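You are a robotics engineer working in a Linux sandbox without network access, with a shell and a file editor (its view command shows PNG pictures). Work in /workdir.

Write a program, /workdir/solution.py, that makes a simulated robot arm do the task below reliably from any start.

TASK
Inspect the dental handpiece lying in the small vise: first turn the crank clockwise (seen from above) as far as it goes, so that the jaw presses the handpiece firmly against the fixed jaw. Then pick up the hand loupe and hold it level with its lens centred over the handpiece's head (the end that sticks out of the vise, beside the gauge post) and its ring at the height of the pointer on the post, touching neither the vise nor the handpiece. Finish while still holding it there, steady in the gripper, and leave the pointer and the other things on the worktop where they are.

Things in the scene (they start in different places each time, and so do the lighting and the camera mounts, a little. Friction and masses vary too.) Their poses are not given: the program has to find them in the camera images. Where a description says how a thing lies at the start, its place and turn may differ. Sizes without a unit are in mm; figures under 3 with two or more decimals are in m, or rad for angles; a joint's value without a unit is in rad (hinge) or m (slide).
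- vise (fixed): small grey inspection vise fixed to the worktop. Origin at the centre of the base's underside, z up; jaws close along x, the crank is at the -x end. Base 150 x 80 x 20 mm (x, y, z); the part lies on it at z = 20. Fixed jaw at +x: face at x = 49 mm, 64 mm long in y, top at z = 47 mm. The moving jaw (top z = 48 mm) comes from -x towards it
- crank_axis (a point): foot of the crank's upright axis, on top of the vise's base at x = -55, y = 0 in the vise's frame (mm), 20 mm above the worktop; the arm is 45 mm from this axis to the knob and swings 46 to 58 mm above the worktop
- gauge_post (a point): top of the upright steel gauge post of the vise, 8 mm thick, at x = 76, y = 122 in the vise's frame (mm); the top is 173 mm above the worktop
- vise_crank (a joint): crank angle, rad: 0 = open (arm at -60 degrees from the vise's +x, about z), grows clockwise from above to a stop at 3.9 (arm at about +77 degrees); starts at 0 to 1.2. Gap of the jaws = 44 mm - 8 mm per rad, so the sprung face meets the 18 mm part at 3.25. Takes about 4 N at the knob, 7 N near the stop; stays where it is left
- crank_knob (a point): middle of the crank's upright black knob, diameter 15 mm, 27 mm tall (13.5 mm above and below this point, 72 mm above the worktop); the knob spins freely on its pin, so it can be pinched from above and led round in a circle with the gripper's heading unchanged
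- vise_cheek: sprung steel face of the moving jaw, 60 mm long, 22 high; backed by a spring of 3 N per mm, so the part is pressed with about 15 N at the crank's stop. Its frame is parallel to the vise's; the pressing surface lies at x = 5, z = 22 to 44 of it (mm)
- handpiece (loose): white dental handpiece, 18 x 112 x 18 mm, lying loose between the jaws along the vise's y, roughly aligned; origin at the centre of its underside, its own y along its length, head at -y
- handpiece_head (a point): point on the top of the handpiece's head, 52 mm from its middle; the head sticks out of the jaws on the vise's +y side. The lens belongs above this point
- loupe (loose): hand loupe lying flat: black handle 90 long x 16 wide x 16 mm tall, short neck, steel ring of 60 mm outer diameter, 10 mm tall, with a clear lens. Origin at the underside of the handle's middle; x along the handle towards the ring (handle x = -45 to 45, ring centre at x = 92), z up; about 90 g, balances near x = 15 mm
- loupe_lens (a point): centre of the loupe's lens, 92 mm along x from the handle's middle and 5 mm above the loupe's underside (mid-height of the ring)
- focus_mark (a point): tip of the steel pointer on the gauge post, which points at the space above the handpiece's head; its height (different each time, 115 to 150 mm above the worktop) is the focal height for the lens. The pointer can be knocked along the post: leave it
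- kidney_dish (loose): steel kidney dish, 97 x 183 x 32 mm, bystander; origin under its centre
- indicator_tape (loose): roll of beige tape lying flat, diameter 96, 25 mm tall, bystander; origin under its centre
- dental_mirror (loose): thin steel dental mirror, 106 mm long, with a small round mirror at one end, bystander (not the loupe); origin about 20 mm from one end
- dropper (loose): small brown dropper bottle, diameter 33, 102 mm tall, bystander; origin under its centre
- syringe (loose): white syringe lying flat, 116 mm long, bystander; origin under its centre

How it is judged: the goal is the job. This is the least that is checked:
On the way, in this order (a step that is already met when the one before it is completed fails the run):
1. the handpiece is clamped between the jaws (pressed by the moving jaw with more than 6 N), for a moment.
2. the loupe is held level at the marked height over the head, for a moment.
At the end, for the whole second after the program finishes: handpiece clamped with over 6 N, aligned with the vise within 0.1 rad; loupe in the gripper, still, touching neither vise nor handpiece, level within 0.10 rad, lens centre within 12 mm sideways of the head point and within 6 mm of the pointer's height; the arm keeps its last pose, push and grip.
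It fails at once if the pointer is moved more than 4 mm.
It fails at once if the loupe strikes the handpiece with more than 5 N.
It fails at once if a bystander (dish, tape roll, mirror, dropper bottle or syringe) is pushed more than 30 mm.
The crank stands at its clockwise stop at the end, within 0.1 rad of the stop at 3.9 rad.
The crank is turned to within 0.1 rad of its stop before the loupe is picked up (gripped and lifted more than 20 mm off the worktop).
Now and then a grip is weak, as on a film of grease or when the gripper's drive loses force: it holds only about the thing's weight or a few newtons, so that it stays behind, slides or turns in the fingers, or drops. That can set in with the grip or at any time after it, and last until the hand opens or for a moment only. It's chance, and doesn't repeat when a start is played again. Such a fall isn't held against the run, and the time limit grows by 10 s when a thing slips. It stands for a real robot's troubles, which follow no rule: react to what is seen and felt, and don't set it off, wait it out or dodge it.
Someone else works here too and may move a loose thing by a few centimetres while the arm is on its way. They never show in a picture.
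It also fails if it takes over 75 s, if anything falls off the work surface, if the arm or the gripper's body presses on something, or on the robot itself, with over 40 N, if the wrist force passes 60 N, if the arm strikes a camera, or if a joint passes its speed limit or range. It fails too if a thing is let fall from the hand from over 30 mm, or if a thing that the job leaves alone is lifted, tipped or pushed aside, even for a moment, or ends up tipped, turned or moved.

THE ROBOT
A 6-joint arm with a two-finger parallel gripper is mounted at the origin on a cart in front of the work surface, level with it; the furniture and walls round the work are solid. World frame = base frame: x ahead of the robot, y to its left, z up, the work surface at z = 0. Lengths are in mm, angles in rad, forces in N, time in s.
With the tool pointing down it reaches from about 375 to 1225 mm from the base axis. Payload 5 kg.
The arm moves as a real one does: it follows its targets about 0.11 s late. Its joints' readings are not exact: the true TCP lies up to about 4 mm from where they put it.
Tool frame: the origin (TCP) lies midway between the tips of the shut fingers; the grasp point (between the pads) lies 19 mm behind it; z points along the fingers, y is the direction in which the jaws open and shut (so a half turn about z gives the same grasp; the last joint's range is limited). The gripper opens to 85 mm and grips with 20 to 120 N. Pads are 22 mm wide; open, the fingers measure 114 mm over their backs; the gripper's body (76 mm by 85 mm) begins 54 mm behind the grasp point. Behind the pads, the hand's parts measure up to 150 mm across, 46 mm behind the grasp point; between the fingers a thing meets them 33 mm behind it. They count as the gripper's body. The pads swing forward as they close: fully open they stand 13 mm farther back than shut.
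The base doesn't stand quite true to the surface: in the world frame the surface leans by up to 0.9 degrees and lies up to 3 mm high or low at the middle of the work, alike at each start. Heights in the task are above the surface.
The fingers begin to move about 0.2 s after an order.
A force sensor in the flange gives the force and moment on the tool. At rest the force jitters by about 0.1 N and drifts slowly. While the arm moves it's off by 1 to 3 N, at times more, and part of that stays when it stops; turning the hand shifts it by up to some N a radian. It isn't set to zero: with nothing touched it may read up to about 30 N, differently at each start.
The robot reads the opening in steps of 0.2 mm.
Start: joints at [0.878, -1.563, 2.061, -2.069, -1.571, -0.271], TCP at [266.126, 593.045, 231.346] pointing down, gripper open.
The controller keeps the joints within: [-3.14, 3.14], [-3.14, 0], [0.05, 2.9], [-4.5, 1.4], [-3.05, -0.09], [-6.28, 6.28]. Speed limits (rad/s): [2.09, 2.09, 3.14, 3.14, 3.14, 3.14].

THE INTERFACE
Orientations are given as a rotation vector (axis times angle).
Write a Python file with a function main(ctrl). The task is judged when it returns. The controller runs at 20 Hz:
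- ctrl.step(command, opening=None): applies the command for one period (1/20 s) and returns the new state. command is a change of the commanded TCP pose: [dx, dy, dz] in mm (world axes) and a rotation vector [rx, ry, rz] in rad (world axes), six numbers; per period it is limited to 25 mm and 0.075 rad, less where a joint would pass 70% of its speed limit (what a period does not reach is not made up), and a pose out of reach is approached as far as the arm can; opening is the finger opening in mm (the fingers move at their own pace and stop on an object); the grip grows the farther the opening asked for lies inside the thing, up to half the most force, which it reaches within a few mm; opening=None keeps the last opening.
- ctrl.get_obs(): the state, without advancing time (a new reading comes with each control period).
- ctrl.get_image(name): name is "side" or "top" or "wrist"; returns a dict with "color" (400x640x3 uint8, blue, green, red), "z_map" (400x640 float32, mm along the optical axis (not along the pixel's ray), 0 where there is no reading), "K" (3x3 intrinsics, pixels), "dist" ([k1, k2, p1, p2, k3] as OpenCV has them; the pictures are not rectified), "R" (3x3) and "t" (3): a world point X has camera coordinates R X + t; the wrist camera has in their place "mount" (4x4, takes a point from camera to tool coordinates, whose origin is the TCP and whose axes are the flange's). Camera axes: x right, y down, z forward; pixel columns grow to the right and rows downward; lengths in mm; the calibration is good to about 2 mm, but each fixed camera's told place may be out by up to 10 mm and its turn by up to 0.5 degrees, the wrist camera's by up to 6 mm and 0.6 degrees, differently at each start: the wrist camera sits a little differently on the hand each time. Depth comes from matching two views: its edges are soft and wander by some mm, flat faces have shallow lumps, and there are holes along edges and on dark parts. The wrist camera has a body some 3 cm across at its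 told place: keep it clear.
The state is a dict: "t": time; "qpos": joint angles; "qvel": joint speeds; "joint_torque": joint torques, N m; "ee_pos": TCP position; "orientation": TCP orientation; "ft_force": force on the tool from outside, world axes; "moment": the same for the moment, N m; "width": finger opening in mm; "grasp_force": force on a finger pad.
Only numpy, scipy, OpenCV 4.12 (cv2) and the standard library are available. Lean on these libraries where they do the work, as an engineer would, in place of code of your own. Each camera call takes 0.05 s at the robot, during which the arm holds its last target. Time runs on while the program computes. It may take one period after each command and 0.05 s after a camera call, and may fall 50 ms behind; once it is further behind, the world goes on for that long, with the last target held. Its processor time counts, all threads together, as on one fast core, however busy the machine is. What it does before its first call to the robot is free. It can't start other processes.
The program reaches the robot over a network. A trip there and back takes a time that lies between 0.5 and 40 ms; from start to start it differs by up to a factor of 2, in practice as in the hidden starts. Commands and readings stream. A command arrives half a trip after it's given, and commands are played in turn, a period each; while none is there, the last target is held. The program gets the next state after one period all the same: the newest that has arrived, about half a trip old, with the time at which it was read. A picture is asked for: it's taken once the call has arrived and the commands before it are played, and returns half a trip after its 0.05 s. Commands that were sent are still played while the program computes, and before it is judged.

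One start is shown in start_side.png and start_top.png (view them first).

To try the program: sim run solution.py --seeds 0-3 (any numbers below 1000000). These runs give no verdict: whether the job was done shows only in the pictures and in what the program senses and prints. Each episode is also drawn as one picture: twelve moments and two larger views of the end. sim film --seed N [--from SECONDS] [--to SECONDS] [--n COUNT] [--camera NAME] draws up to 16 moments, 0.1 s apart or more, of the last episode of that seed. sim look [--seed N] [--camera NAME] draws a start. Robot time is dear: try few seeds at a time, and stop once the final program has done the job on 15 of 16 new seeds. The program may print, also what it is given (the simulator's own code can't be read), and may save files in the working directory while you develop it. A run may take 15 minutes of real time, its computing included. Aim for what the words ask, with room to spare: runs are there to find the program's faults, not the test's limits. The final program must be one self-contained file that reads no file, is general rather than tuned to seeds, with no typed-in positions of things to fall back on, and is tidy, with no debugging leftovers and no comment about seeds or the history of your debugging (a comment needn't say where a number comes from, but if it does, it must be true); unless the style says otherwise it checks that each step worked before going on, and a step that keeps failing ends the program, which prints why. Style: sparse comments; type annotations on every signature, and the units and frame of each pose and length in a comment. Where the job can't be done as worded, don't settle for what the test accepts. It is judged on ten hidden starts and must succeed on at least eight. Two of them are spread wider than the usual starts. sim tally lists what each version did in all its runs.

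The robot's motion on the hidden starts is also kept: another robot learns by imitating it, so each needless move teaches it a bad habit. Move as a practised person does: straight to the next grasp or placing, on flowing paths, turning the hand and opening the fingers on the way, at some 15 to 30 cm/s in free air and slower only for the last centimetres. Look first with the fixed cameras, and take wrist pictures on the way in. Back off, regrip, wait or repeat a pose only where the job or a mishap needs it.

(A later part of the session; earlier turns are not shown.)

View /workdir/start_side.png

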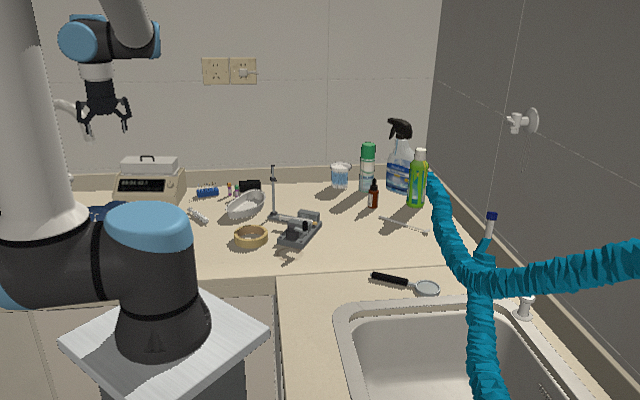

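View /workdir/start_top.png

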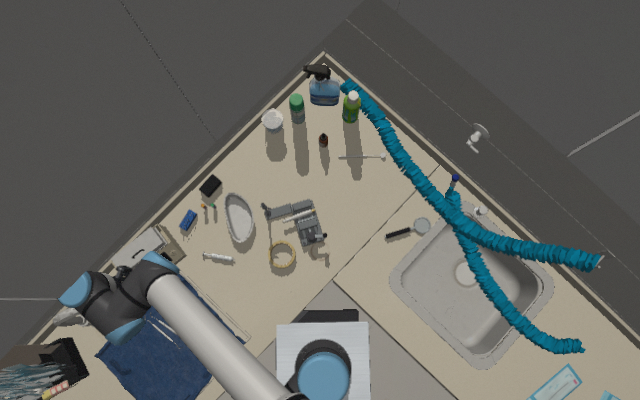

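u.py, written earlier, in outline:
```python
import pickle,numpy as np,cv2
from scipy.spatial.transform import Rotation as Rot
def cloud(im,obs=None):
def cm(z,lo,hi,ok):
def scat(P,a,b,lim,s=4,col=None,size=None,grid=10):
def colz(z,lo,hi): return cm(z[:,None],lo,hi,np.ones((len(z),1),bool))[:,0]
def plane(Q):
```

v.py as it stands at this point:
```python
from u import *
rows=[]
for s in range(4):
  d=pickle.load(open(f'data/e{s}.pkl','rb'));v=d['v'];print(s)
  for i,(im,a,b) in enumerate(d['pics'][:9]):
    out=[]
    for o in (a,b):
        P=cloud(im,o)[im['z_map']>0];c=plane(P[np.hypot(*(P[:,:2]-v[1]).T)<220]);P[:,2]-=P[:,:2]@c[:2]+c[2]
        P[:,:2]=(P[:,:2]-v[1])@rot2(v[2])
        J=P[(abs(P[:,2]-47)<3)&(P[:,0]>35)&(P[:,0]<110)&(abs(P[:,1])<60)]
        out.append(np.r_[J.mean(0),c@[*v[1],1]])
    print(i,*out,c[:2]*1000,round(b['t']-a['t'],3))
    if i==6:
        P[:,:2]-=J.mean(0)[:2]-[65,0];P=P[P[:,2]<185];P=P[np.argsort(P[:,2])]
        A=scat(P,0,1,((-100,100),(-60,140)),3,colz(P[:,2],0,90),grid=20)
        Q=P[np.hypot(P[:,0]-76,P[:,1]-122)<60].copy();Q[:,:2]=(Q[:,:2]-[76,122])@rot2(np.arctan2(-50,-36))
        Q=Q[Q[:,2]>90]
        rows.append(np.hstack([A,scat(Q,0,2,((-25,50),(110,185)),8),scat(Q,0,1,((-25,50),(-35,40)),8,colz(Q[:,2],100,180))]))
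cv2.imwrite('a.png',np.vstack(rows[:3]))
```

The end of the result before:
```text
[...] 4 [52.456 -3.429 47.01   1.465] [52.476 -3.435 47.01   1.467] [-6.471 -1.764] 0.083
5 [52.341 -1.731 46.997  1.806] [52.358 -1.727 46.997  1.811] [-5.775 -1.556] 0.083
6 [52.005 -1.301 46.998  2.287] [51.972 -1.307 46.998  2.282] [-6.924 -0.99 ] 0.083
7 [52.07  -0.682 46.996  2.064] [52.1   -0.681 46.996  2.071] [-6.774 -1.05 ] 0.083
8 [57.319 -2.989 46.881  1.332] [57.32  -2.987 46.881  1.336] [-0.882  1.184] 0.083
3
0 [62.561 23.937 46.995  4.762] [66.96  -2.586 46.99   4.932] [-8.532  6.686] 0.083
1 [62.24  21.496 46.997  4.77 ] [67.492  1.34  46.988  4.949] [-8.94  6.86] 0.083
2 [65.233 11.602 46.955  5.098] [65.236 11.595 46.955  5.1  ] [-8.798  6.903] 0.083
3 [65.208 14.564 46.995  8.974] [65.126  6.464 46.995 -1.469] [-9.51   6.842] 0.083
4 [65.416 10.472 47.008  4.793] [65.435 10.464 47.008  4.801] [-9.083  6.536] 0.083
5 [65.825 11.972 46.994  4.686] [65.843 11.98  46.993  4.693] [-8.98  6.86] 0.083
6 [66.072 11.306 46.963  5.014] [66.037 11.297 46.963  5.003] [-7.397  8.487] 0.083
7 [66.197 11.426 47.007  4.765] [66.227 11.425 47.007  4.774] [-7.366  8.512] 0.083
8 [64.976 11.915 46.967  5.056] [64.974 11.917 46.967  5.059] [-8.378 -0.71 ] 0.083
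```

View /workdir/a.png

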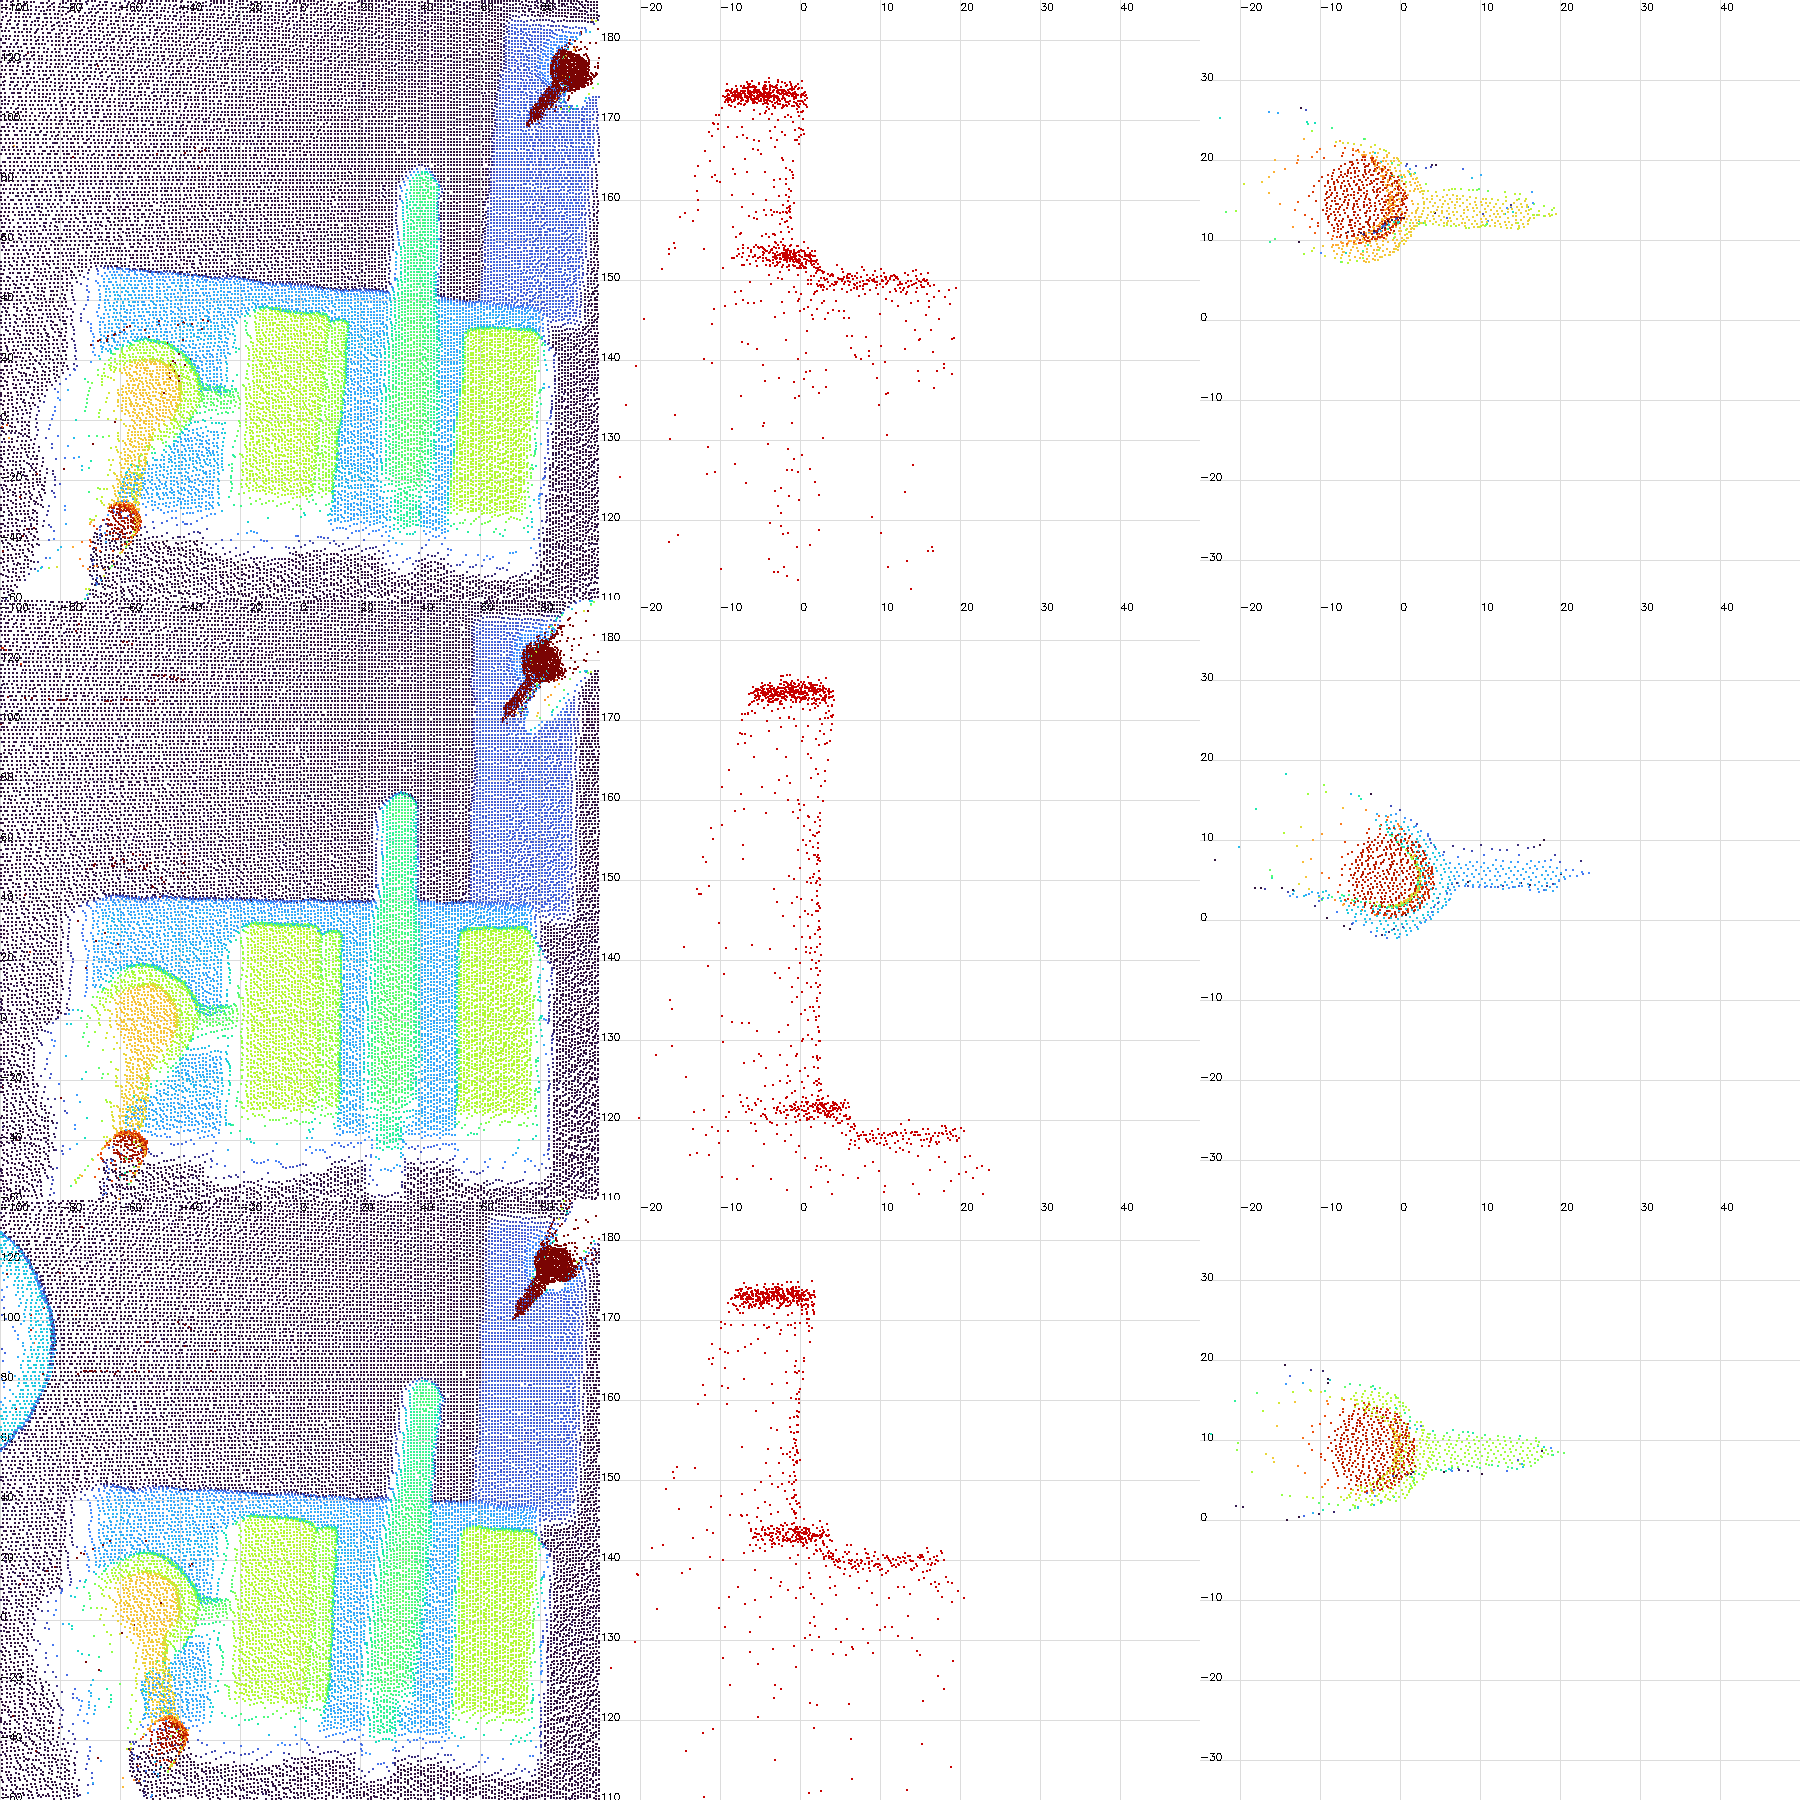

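```bash
cd /workdir; cat > solution.py <<'E'
"""Clamp the handpiece with the vise's crank, then hold the loupe over its head.

Lengths are in mm, angles in rad, forces in N and times in s.
A "pose" is the TCP's [x, y, z, heading, pitch, roll] in the world frame: heading is that of the
tool's x axis (the camera's side), and pitch = roll = 0 points the fingers straight down.
A "frame" is a 4x4 matrix that takes a thing's own coordinates to world coordinates.
"""
from dataclasses import dataclass
from functools import lru_cache
from typing import Any, Callable, Iterator, Optional, Sequence

import cv2
import numpy as np
from scipy.interpolate import BSpline
from scipy.spatial.transform import Rotation

cv2.setNumThreads(1)
Array = np.ndarray

PERIOD = 0.05  # s
CAMERA_TIME = 0.05  # s from a picture's exposure to the state that follows it
SPEED, LANDING_SPEED = 280.0, 60.0  # mm/s
ACCELERATION = 800.0  # mm/s^2
TURN_SPEED = 1.45  # rad/s
TRIES = 4
UP = np.array([0.0, 0.0, 1.0, 0.0, 0.0, 0.0])  # 1 mm along world z, as a change of pose

# Gripper: mm, tool frame.
PAD_HALF_WIDTH, OPEN_TIP_Z = 11.0, -13.0
APPROACH_OPENING = 42.0

# Vise: mm, vise frame.
CRANK_AXIS = np.array([-55.0, 0.0])
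CRANK_RADIUS, KNOB_Z, KNOB_TCP_Z = 45.0, 72.0, 66.0
FIXED_JAW_TOP = np.array([62.0, 0.0, 47.0])
POST_TOP = np.array([76.0, 122.0, 173.0])
POINTER_LENGTH, POINTER_HALF_THICKNESS = 25.0, 1.5
CLAMPED_X = 40.0
CRANK_ZERO, CRANK_STOP = -np.pi / 3, 3.9  # rad: the open crank's heading; its clockwise travel
HOLD_HEADING, HOLD_LEEWAY = 0.8, 0.95  # rad: loupe headings that keep the hand clear of the post

# Loupe: mm, loupe frame.
HANDLE_LENGTH, HANDLE_WIDTH = 90.0, 16.0
BALANCE_X, HANDLE_TCP_Z = 15.0, 3.0
LENS = np.array([92.0, 0.0, 5.0])
RING_RADIUS, RING_HALF_HEIGHT = 30.0, 5.0
POINTER_GAP = 4.0  # mm kept between the ring and the pointer's tip


class StepFailed(Exception):
    """A step of the job cannot be completed."""


# ---------------------------------------------------------------- geometry

def unit(angle: Any) -> Array:
    """Unit vector(s) in the plane at the given angle(s), rad."""
    return np.stack([np.cos(angle), np.sin(angle)], -1)


def bearing(vector: Array) -> float:
    """Angle of a vector about z, rad."""
    return float(np.arctan2(vector[1], vector[0]))


def wrap(angle: float) -> float:
    return (angle + np.pi) % (2 * np.pi) - np.pi


def rigid(rotation: Array, origin: Array) -> Array:
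    frame = np.eye(4)
    frame[:3, :3], frame[:3, 3] = rotation, origin
    return frame


def frame_from_axes(origin: Array, rough_x: Array, z: Array) -> Array:
    y = np.cross(z, rough_x)
    axes = np.column_stack([np.cross(y, z), y, z])
    return rigid(axes / np.linalg.norm(axes, axis=0), origin)


def transform(frame: Array, points: Array) -> Array:
    """Apply a 4x4 matrix to points (..., 3), mm."""
    return cv2.transform(points.reshape(1, -1, 3), frame[:3]).reshape(points.shape)


def local(frame: Array, points: Array) -> Array:
    """World points (..., 3) in the frame's own coordinates, mm."""
    return transform(np.linalg.inv(frame), points)


def reach(points: Array, centre: Array) -> Array:
    """Distance in x and y of points (..., 3) from a centre in the same frame, mm."""
    return np.sqrt((points[..., 0] - float(centre[0])) ** 2 + (points[..., 1] - float(centre[1])) ** 2)


def tool_frame(pose: Array) -> Array:
    return rigid(Rotation.from_euler("ZYX", pose[3:] + [0, 0, np.pi]).as_matrix(), pose[:3])


def pose_of(tool: Array, near_heading: float) -> Array:
    """The pose of a tool frame, with its heading within half a turn of near_heading (rad, world)."""
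    heading, pitch, roll = Rotation.from_matrix(tool[:3, :3]).as_euler("ZYX")
    return np.r_[tool[:3, 3], near_heading + wrap(heading - near_heading), pitch, wrap(roll - np.pi)]


def fit_plane(points: Array, centre: Array, tolerances: Sequence[float]) -> Array:
    """Frame on the main, roughly level plane of the points, at centre's x and y (mm, the points' frame)."""
    design = np.c_[points[:, :2] - centre[:2], np.ones(len(points))]
    plane = np.array([0.0, 0.0, np.median(points[:, 2])])
    for tolerance in tolerances:
        near = np.abs(points[:, 2] - (design * plane).sum(1)) < tolerance
        plane = np.linalg.lstsq(design[near], points[near, 2], rcond=None)[0]
    return frame_from_axes(np.r_[centre[:2], plane[2]], np.array([1.0, 0.0, 0.0]), np.r_[-plane[:2], 1.0])


# ---------------------------------------------------------------- pictures

@lru_cache
def pixel_rays(intrinsics: tuple, distortion: tuple, size: tuple) -> Array:
    """Each pixel's ray at unit depth, camera frame."""
    pixels = np.indices(size[::-1], np.float32).T.reshape(-1, 1, 2)
    rays = cv2.undistortPoints(pixels, np.reshape(intrinsics, (3, 3)), np.array(distortion))
    return np.dstack([rays.reshape(*size, 2), np.ones(size, np.float32)])


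class View:
    """A picture as points (mm, world frame). camera and tool are their frames at the exposure."""

    def __init__(self, image: dict, camera: Array, tool: Optional[Array] = None) -> None:
        self.image, self.camera, self.tool = image, camera, tool
        self.colour = cv2.GaussianBlur(image["color"], (3, 3), 0.6)
        blue, green, red = cv2.split(self.colour)
        self.brightness = cv2.max(blue, cv2.max(green, red))
        depth = image["z_map"]
        self.measured = depth > 0
        for size in (3, 7, 21):  # holes take the nearest depth round them
            nearest = cv2.erode(np.where(depth > 0, depth, np.inf), np.ones((size, size), np.uint8))
            depth = np.where((depth == 0) & (nearest < 1e5), nearest, depth)
        rays = pixel_rays(tuple(image["K"].flat), tuple(image["dist"]), depth.shape)
        self.points = transform(camera, rays * cv2.merge([depth] * 3))
        self.scene = depth > 0
        if tool is not None:
            hand = cv2.inRange(local(tool, self.points), (-45, -85, -200), (40, 85, 3))
            self.scene &= cv2.dilate(hand, np.ones((7, 7), np.uint8)) == 0
        self.solid = self.scene & self.measured

    def pixels(self, points: Array) -> tuple[tuple[Array, Array], Array]:
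        """Image indices of points (..., 3; mm, world), and whether the scene shows there."""
        seen = local(self.camera, points).reshape(-1, 3)
        uv = cv2.projectPoints(seen, np.zeros(3), np.zeros(3), self.image["K"], self.image["dist"])[0]
        uv = np.rint(uv.reshape(*points.shape[:-1], 2))
        inside = np.clip(uv, 0, np.array(self.scene.shape[::-1]) - 1).astype(int)
        index = inside[..., 1], inside[..., 0]
        return index, (inside == uv).all(-1) & self.scene[index]

    def worktop(self, centre: Array, radius: float = 260.0) -> Array:
        """Frame on the worktop at centre (mm, world), fitted within radius (mm) of it."""
        points = self.points[::7, ::7][self.solid[::7, ::7]]
        points = points[(reach(points, centre) < radius) & (np.abs(points[:, 2]) < 30)]
        if len(points) < 50:
            raise StepFailed("the worktop is not in view")
        return fit_plane(points, centre, (15, 8, 4, 3))


def blobs(mask: Array, least_area: int) -> Iterator[tuple[Array, Array]]:
    """Image indices of each connected patch of at least least_area pixels."""
    count, labels, stats, _ = cv2.connectedComponentsWithStats(mask.astype(np.uint8))
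    for label in range(1, count):
        left, top, width, height, area = stats[label]
        if area >= least_area:
            rows, columns = np.nonzero(labels[top:top + height, left:left + width] == label)
            yield rows + top, columns + left


def calibrate_mount(image: dict, opening: float) -> Array:
    """Camera-to-tool matrix, shifted to put the fully open +y finger where it is (opening in mm)."""
    mount = image["mount"]
    view = View(image, mount)
    near = (cv2.inRange(view.points, (-25, 25, -60), (25, 65, 5)) > 0) & view.measured
    x, y, _ = view.points[near & (np.abs(view.points[..., 2] + 32) < 10)].T
    inner = np.median(y[(x < np.percentile(x, 90) - 5) & (y < np.percentile(y, 10) + 2)])
    front = np.median(x[np.abs(y - inner - 3.5) < 2])
    # The tip is where the dark outline ends, on the plane of the finger's front face.
    outline = (cv2.dilate(near.astype(np.uint8), np.ones((3, 3), np.uint8)) > 0) & (view.brightness < 255)
    rays = view.points[near] - mount[:3, 3]
    on_face = mount[:3, 3] + rays * (front - mount[0, 3]) / rays[:, :1]
    tip = np.sort(on_face[np.abs(on_face[:, 1] - inner - 3.5) < 2.5, 2])[-4]
    error = np.array([front - PAD_HALF_WIDTH, inner - opening / 2, tip - OPEN_TIP_Z])
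    return rigid(mount[:3, :3], mount[:3, 3] - np.clip(error, -7, 7))


# ---------------------------------------------------------------- finding the vise

def find_vise(view: View, worktop: Array) -> Optional[Array]:
    """Rough frame of the vise, from matching its relief in an overhead view."""
    cell, half, model_half = 6.0, 90, 20  # mm per cell; cells from the middle to the edge
    x, y, z = local(worktop, view.points[view.solid]).T
    column, row = np.rint(x / cell).astype(int) + half, np.rint(y / cell).astype(int) + half
    inside = (np.minimum(column, row) >= 0) & (np.maximum(column, row) <= 2 * half)
    relief = np.zeros((2 * half + 1, 2 * half + 1), np.float32)
    relief[row[inside], column[inside]] = np.clip(z[inside], -30, 90)

    boxes = [(-75, 75, -40, 40, 20), (49, 75, -32, 32, 47), (-20, 10, -30, 30, 48),
             (27, 43, -35, 75, 35), (-70, -40, -15, 15, 56)]  # x range, y range, top: mm, vise frame
    grid = (np.indices((2 * model_half + 1,) * 2).T - model_half) * cell
    matches = []
    for heading in np.linspace(-np.pi, np.pi, 48, endpoint=False):
        u, v = grid @ unit(heading), grid @ unit(heading + np.pi / 2)
        model = np.zeros(u.shape, np.float32)
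        for x0, x1, y0, y1, top in boxes:
            model[(u > x0) & (u < x1) & (v > y0) & (v < y1)] = top
        mask = ((np.abs(u) < 92) & (v > -60) & (v < 75)).astype(np.float32)
        cost, _, corner, _ = cv2.minMaxLoc(cv2.matchTemplate(relief, model, cv2.TM_SQDIFF, mask=mask))
        matches.append((np.sqrt(cost / mask.sum()), corner, heading))
    misfit, corner, heading = min(matches)
    if misfit > 16:
        return None
    origin = transform(worktop, np.r_[(np.array(corner) + model_half - half) * cell, 0.0])
    return frame_from_axes(origin, np.r_[unit(heading), 0.0], worktop[:3, 2])


def flat_top(view: View, points: Array, expected: Array) -> Optional[Array]:
    """Centre (x, y) of the level face nearest the expected point; all in mm, in the frame of points."""
    faces = blobs(view.scene & (np.abs(points[..., 2] - expected[2]) < 3), 40)
    centres = [np.array(cv2.minAreaRect(points[face][:, :2].copy())[0]) for face in faces]
    centres = [centre for centre in centres if reach(centre, expected) < 45]
    return min(centres, key=lambda centre: reach(centre, expected), default=None)


def refine_vise(view: View, rough: Array) -> Optional[Array]:
    """Frame of the vise, from the tops of its fixed jaw and its post in a wrist view."""
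    worktop = view.worktop(rough[:3, 3])
    rough = frame_from_axes(worktop[:3, 3], rough[:3, 0], worktop[:3, 2])
    points = local(rough, view.points)
    jaw, post = flat_top(view, points, FIXED_JAW_TOP), flat_top(view, points, POST_TOP)
    if jaw is None or post is None or abs(reach(post, jaw) - reach(POST_TOP, FIXED_JAW_TOP)) > 3:
        return None
    turn = Rotation.from_euler("z", bearing(post - jaw) - bearing(POST_TOP - FIXED_JAW_TOP))
    origin = (jaw + post - turn.apply(FIXED_JAW_TOP + POST_TOP)[:2]) / 2
    return rough @ rigid(turn.as_matrix(), np.r_[origin, 0.0])


def find_pointer(view: View, vise: Array) -> Optional[Array]:
    """Tip of the pointer: mm, vise frame."""
    points = local(vise, view.points)
    radius, z = reach(points, POST_TOP), points[..., 2]
    points = points[view.solid & (radius > 10) & (radius < 21) & (z > 108) & (z < 158)]
    points = points[(points[:, :2] < POST_TOP[:2]).all(1)]
    if len(points) < 12:
        return None
    company = np.abs(points[:, 2, None] - points[:, 2]) < 1.5
    top = points[company[company.sum(1).argmax()]]
    if len(top) < 10:
        return None
    tip = POST_TOP[:2] + POINTER_LENGTH * unit(bearing(top.mean(0) - POST_TOP))
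    return np.r_[tip, np.median(top[:, 2]) - POINTER_HALF_THICKNESS]


def knob_point(angle: float, z: float) -> Array:
    """Point on the knob's axis at a crank angle (rad) and a height z: mm, vise frame."""
    return np.r_[CRANK_AXIS + CRANK_RADIUS * unit(CRANK_ZERO - angle), z]


def find_crank(view: View, vise: Array) -> Optional[float]:
    """Crank angle, rad: roughly from the knob's height, then finely from its black outline."""
    points = local(vise, view.points)
    on_circle = np.abs(reach(points, CRANK_AXIS) - CRANK_RADIUS) < 10
    knob = points[view.scene & on_circle & (np.abs(points[..., 2] - 78) < 11)]
    if len(knob) < 25:
        return None
    rough = wrap(CRANK_ZERO - bearing(np.median(knob, 0)[:2] - CRANK_AXIS) - CRANK_STOP / 2) + CRANK_STOP / 2
    angles = rough + np.linspace(-0.25, 0.25, 41)
    shell = np.array([np.r_[7.5 * spoke, z] for spoke in unit(np.arange(16) * np.pi / 8) for z in (-6, 3, 12)])
    centres = np.array([knob_point(angle, KNOB_Z) for angle in angles])
    index, shown = view.pixels(transform(vise, centres[:, None] + shell))
    brightness = view.brightness[index].astype(float)
    ceiling = np.percentile(brightness, 20) + 20
    shade = np.where(shown, np.minimum(brightness, ceiling), ceiling).mean(1)
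    return float(angles[shade <= shade.min() + 0.2 * np.ptp(shade)].mean())


def find_head(view: View, vise: Array) -> Optional[Array]:
    """Head point (x, y: mm, vise frame) of a handpiece that lies squarely against the fixed jaw."""
    points = local(vise, view.points)
    overhang = view.scene & (cv2.inRange(points, (20, 36, 27), (58, 112, 44)) > 0)
    patch = max(blobs(overhang, 60), key=lambda index: len(index[0]), default=None)
    if patch is None:
        return None
    x, y, _ = points[patch].T
    end = np.percentile(y, 99.5)
    middle = np.percentile(x[y > end - 12], [3, 97]).mean()
    _, end_shown = view.pixels(transform(vise, np.array([middle, end + 3, 35.0])))
    return np.array([middle, end - 4.0]) if end_shown and abs(middle - CLAMPED_X) < 5 else None


# ---------------------------------------------------------------- finding the loupe

def ring_evidence(view: View, loupe: Array) -> float:
    """From -1 (bare surface) to 1 (an edge all round) where this loupe frame puts the ring."""
    spokes = unit(np.linspace(-2.7, 2.7, 28))[:, None] * np.linspace(-8, 8, 9)[:, None]
    spokes += unit(np.linspace(-2.7, 2.7, 28))[:, None] * RING_RADIUS
    index, shown = view.pixels(transform(loupe, LENS + np.dstack([spokes, np.zeros(spokes.shape[:2])])))
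    uncovered = (shown & (local(loupe, view.points[index])[..., 2] < 22)).all(1)
    colours = view.colour[index].astype(float)
    edge = (np.ptp(colours, axis=1) / (colours.max(1) + 1)).max(1) > 0.15
    return float(np.mean(uncovered * np.where(edge, 1.0, -1.0)))


def find_loupe(view: View, worktop: Array, radius: float) -> Optional[Array]:
    """Frame of the loupe, a black bar with a ring at one end, within radius (mm) of worktop's origin."""
    points = local(worktop, view.points)
    z = points[..., 2]
    region = view.scene & (reach(points, np.zeros(2)) < radius) & (z > -15) & (z < 110)
    if not region.any():
        return None
    white = np.percentile(view.brightness[::4, ::4][region[::4, ::4]], 80)
    best, best_score = None, 0.0
    for share in (0.15, 0.23, 0.32, 0.42, 0.52):
        dark = (region & (view.brightness < share * white)).astype(np.uint8)
        for patch in blobs(cv2.morphologyEx(dark, cv2.MORPH_OPEN, np.ones((2, 2), np.uint8)), 40):
            bar = points[patch]
            centre, sides, degrees = cv2.minAreaRect(bar[:, :2].copy())
            misfit = abs(max(sides) - HANDLE_LENGTH) / 16 + abs(min(sides) - HANDLE_WIDTH) / 16
            if misfit > 1:
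                continue
            axis = unit(np.radians(degrees) + (np.pi / 2 if sides[1] > sides[0] else 0))
            for sign in (1, -1):
                loupe = worktop @ frame_from_axes(np.r_[centre, 0.0], np.r_[sign * axis, 0.0], UP[:3])
                score = ring_evidence(view, loupe) + 0.5 - 0.5 * misfit
                if score > best_score:
                    best, best_score = loupe, score
    return best
E
cat > v.py <<'E'
from u import *
import solution as S,time
def mk(p,mount):
    im,a,b=p;f=1-.05/(b['t']-a['t'])
    Ra,Rb=Rot.from_rotvec(a['orientation']),Rot.from_rotvec(b['orientation'])
    T=S.rigid((Rot.from_rotvec((Rb*Ra.inv()).as_rotvec()*f)*Ra).as_matrix(),a['ee_pos']+(b['ee_pos']-a['ee_pos'])*f)
    return S.View(im,T@mount,T)
sh=lambda F:None if F is None else np.r_[F[:3,3],S.bearing(F[:3,0])]
if __name__=='__main__':
 for s in range(8):
  d=pickle.load(open(f'data/s{s}.pkl','rb'));t=time.process_time()
  m=S.calibrate_mount(d['wrist'],d['obs']['width']);im=d['top']
  v=S.View(im,np.linalg.inv(S.rigid(im['R'],im['t'])));w=v.worktop(np.array([550.,0]),450)
  V=S.find_vise(v,w);L=S.find_loupe(v,w,550)
  print(s,(m-d['wrist']['mount'])[:3,3],sh(V),sh(L),S.ring_evidence(v,L),time.process_time()-t)
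  if s<4:
    d=pickle.load(open(f'data/e{s}.pkl','rb'))
    t=time.process_time();v=mk(d['pics'][6],m);t1=time.process_time()-t;F=S.refine_vise(v,V);print('  ',sh(F),S.find_pointer(v,F),S.find_crank(v,F),t1,time.process_time()-t)
    for i in(2,3,4,7,8):
        v=mk(d['pics'][i],m);P=S.local(F,v.points);print('     ',S.flat_top(v,P,S.FIXED_JAW_TOP),S.find_crank(v,F),S.find_head(v,F),S.find_pointer(v,F))
    for i in(9,10):
        t=time.process_time();v=mk(d['pics'][i],m);print('   L',sh(S.find_loupe(v,v.worktop(L[:3,3]),200)),time.process_time()-t)
E
python3 v.py
```

```text
0 [ 2.753 -1.792  5.942] [562.     48.      2.974  -0.393] [ 597.215 -200.698    1.443   -2.083] 0.8571428571428571 0.155174429
   [559.789  49.284  -1.997  -0.389] [ 61.639 101.536 148.337] 0.6274949595194359 0.007117955000000009 0.014091061000000016
      [61.367 -0.121] 0.6600749213632411 None [ 61.534 101.61  147.957]
      [61.653 -0.283] 0.6376293496408241 None None
      [62.033 -0.648] 0.6269707957962817 None None
      [62.654 -0.606] 0.6056213681203213 None [ 62.204 101.151 148.241]
      [61.906 -2.238] 0.615813999466452 None [ 64.107 100.01  146.874]
   L [ 597.362 -201.24    -3.468   -2.063] 0.011281839000000016
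   L [ 597.131 -203.917   -3.748   -2.071] 0.013061070000000008
1 [2.064 4.125 5.243] [645.997  24.008  -1.101   0.393] [ 610.323 -245.898   -4.175   -2.888] 1.0 0.1118295159999998
   [652.814   7.781  -3.003   0.36 ] [ 62.107 101.216 116.496] 0.6614260779171423 0.003547543000000042 0.009673467999999907
      [61.376 -0.35 ] 0.6513264625832255 None [ 61.387 101.716 116.62 ]
      [61.618  0.058] 0.655027230776567 None [ 61.553 101.597 116.409]
      [61.334 -0.262] 0.6541439481976952 None None
      [62.06  0.17] 0.6477442126842602 None [ 62.109 101.214 116.685]
      [62.023 -0.305] 0.6206677231896827 None [ 62.192 101.159 116.332]
   L [ 622.539 -262.231   -4.454   -2.896] 0.011276328000000113
   L [ 622.064 -263.956   -4.567   -2.891] 0.011330909
2 [ 4.641 -0.435  3.687] [514.    -66.      7.048  -0.262] [ 563.703 -202.766    5.931   -0.314] 0.9285714285714286 0.11327198700000007
   [503.061 -70.331  -1.339  -0.332] [ 62.622 100.88  138.349] 0.25613369876531195 0.004482293000000137 0.010436718000000011
      [62.521  0.826] 0.27065305686570434 [36.438 75.342] [ 62.847 100.74  138.565]
      [62.76  -0.006] 0.19121785903234859 [35.776 73.967] [ 62.082 101.233 138.191]
      [62.749 -0.005] 0.27746806130343094 [35.871 75.752] None
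      [62.328  1.2  ] 0.2703085983667037 [35.439 76.02 ] [ 62.023 101.272 138.474]
      [63.127  2.159] 0.24388836649474938 [36.015 77.167] [ 61.989 101.295 137.89 ]
   L [ 575.184 -216.137   -3.057   -0.314] 0.01316417000000003
   L [ 577.72  -215.011   -3.514   -0.311] 0.014825601000000077
3 [-0.75   0.009  6.36 ] [597.998  60.     -0.188   0.131] [ 574.103 -202.859    0.178    2.556] 0.8571428571428571 0.11250118600000003
   [595.146  65.883  -1.217   0.059] [ 61.993 101.292 119.06 ] 0.8187795260661621 0.00393348299999996 0.010138066999999973
      [62.163 -0.168] 0.8291884244681311 None [ 61.641 101.535 119.138]
      [62.236 -0.525] 0.8271096207419086 None [ 61.223 101.834 118.45 ]
      [62.444 -0.993] 0.8407337871990824 None None
      [62.979  0.243] 0.8430478583031772 None [ 62.238 101.129 119.141]
      [62.733 -0.848] 0.8277340045542598 None None
   L [ 563.273 -170.578   -2.413    2.552] 0.012575668999999845
   L [ 566.598 -173.239   -2.903    2.554] 0.013389810999999918
4 [-1.681  0.039 -0.055] [609.998  18.003 -10.186  -0.262] [ 565.667 -122.653  -10.649    2.834] 1.0 0.11126532499999997
5 [-3.789 -1.215  0.815] [550.    -35.999  -5.513  -0.131] [ 436.054 -165.64    -5.421   -0.279] 0.8571428571428571 0.11074703500000016
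6 [-0.361 -1.582  7.   ] [532.     95.999   1.854  -0.131] [ 582.313 -253.296   -0.032   -1.031] 0.2857142857142857 0.1094833740000003
7 [-0.628  2.033  6.136] [562.      6.      0.878  -0.131] [ 496.639 -182.649   -0.725    0.684] 1.0 0.11270613699999998
```

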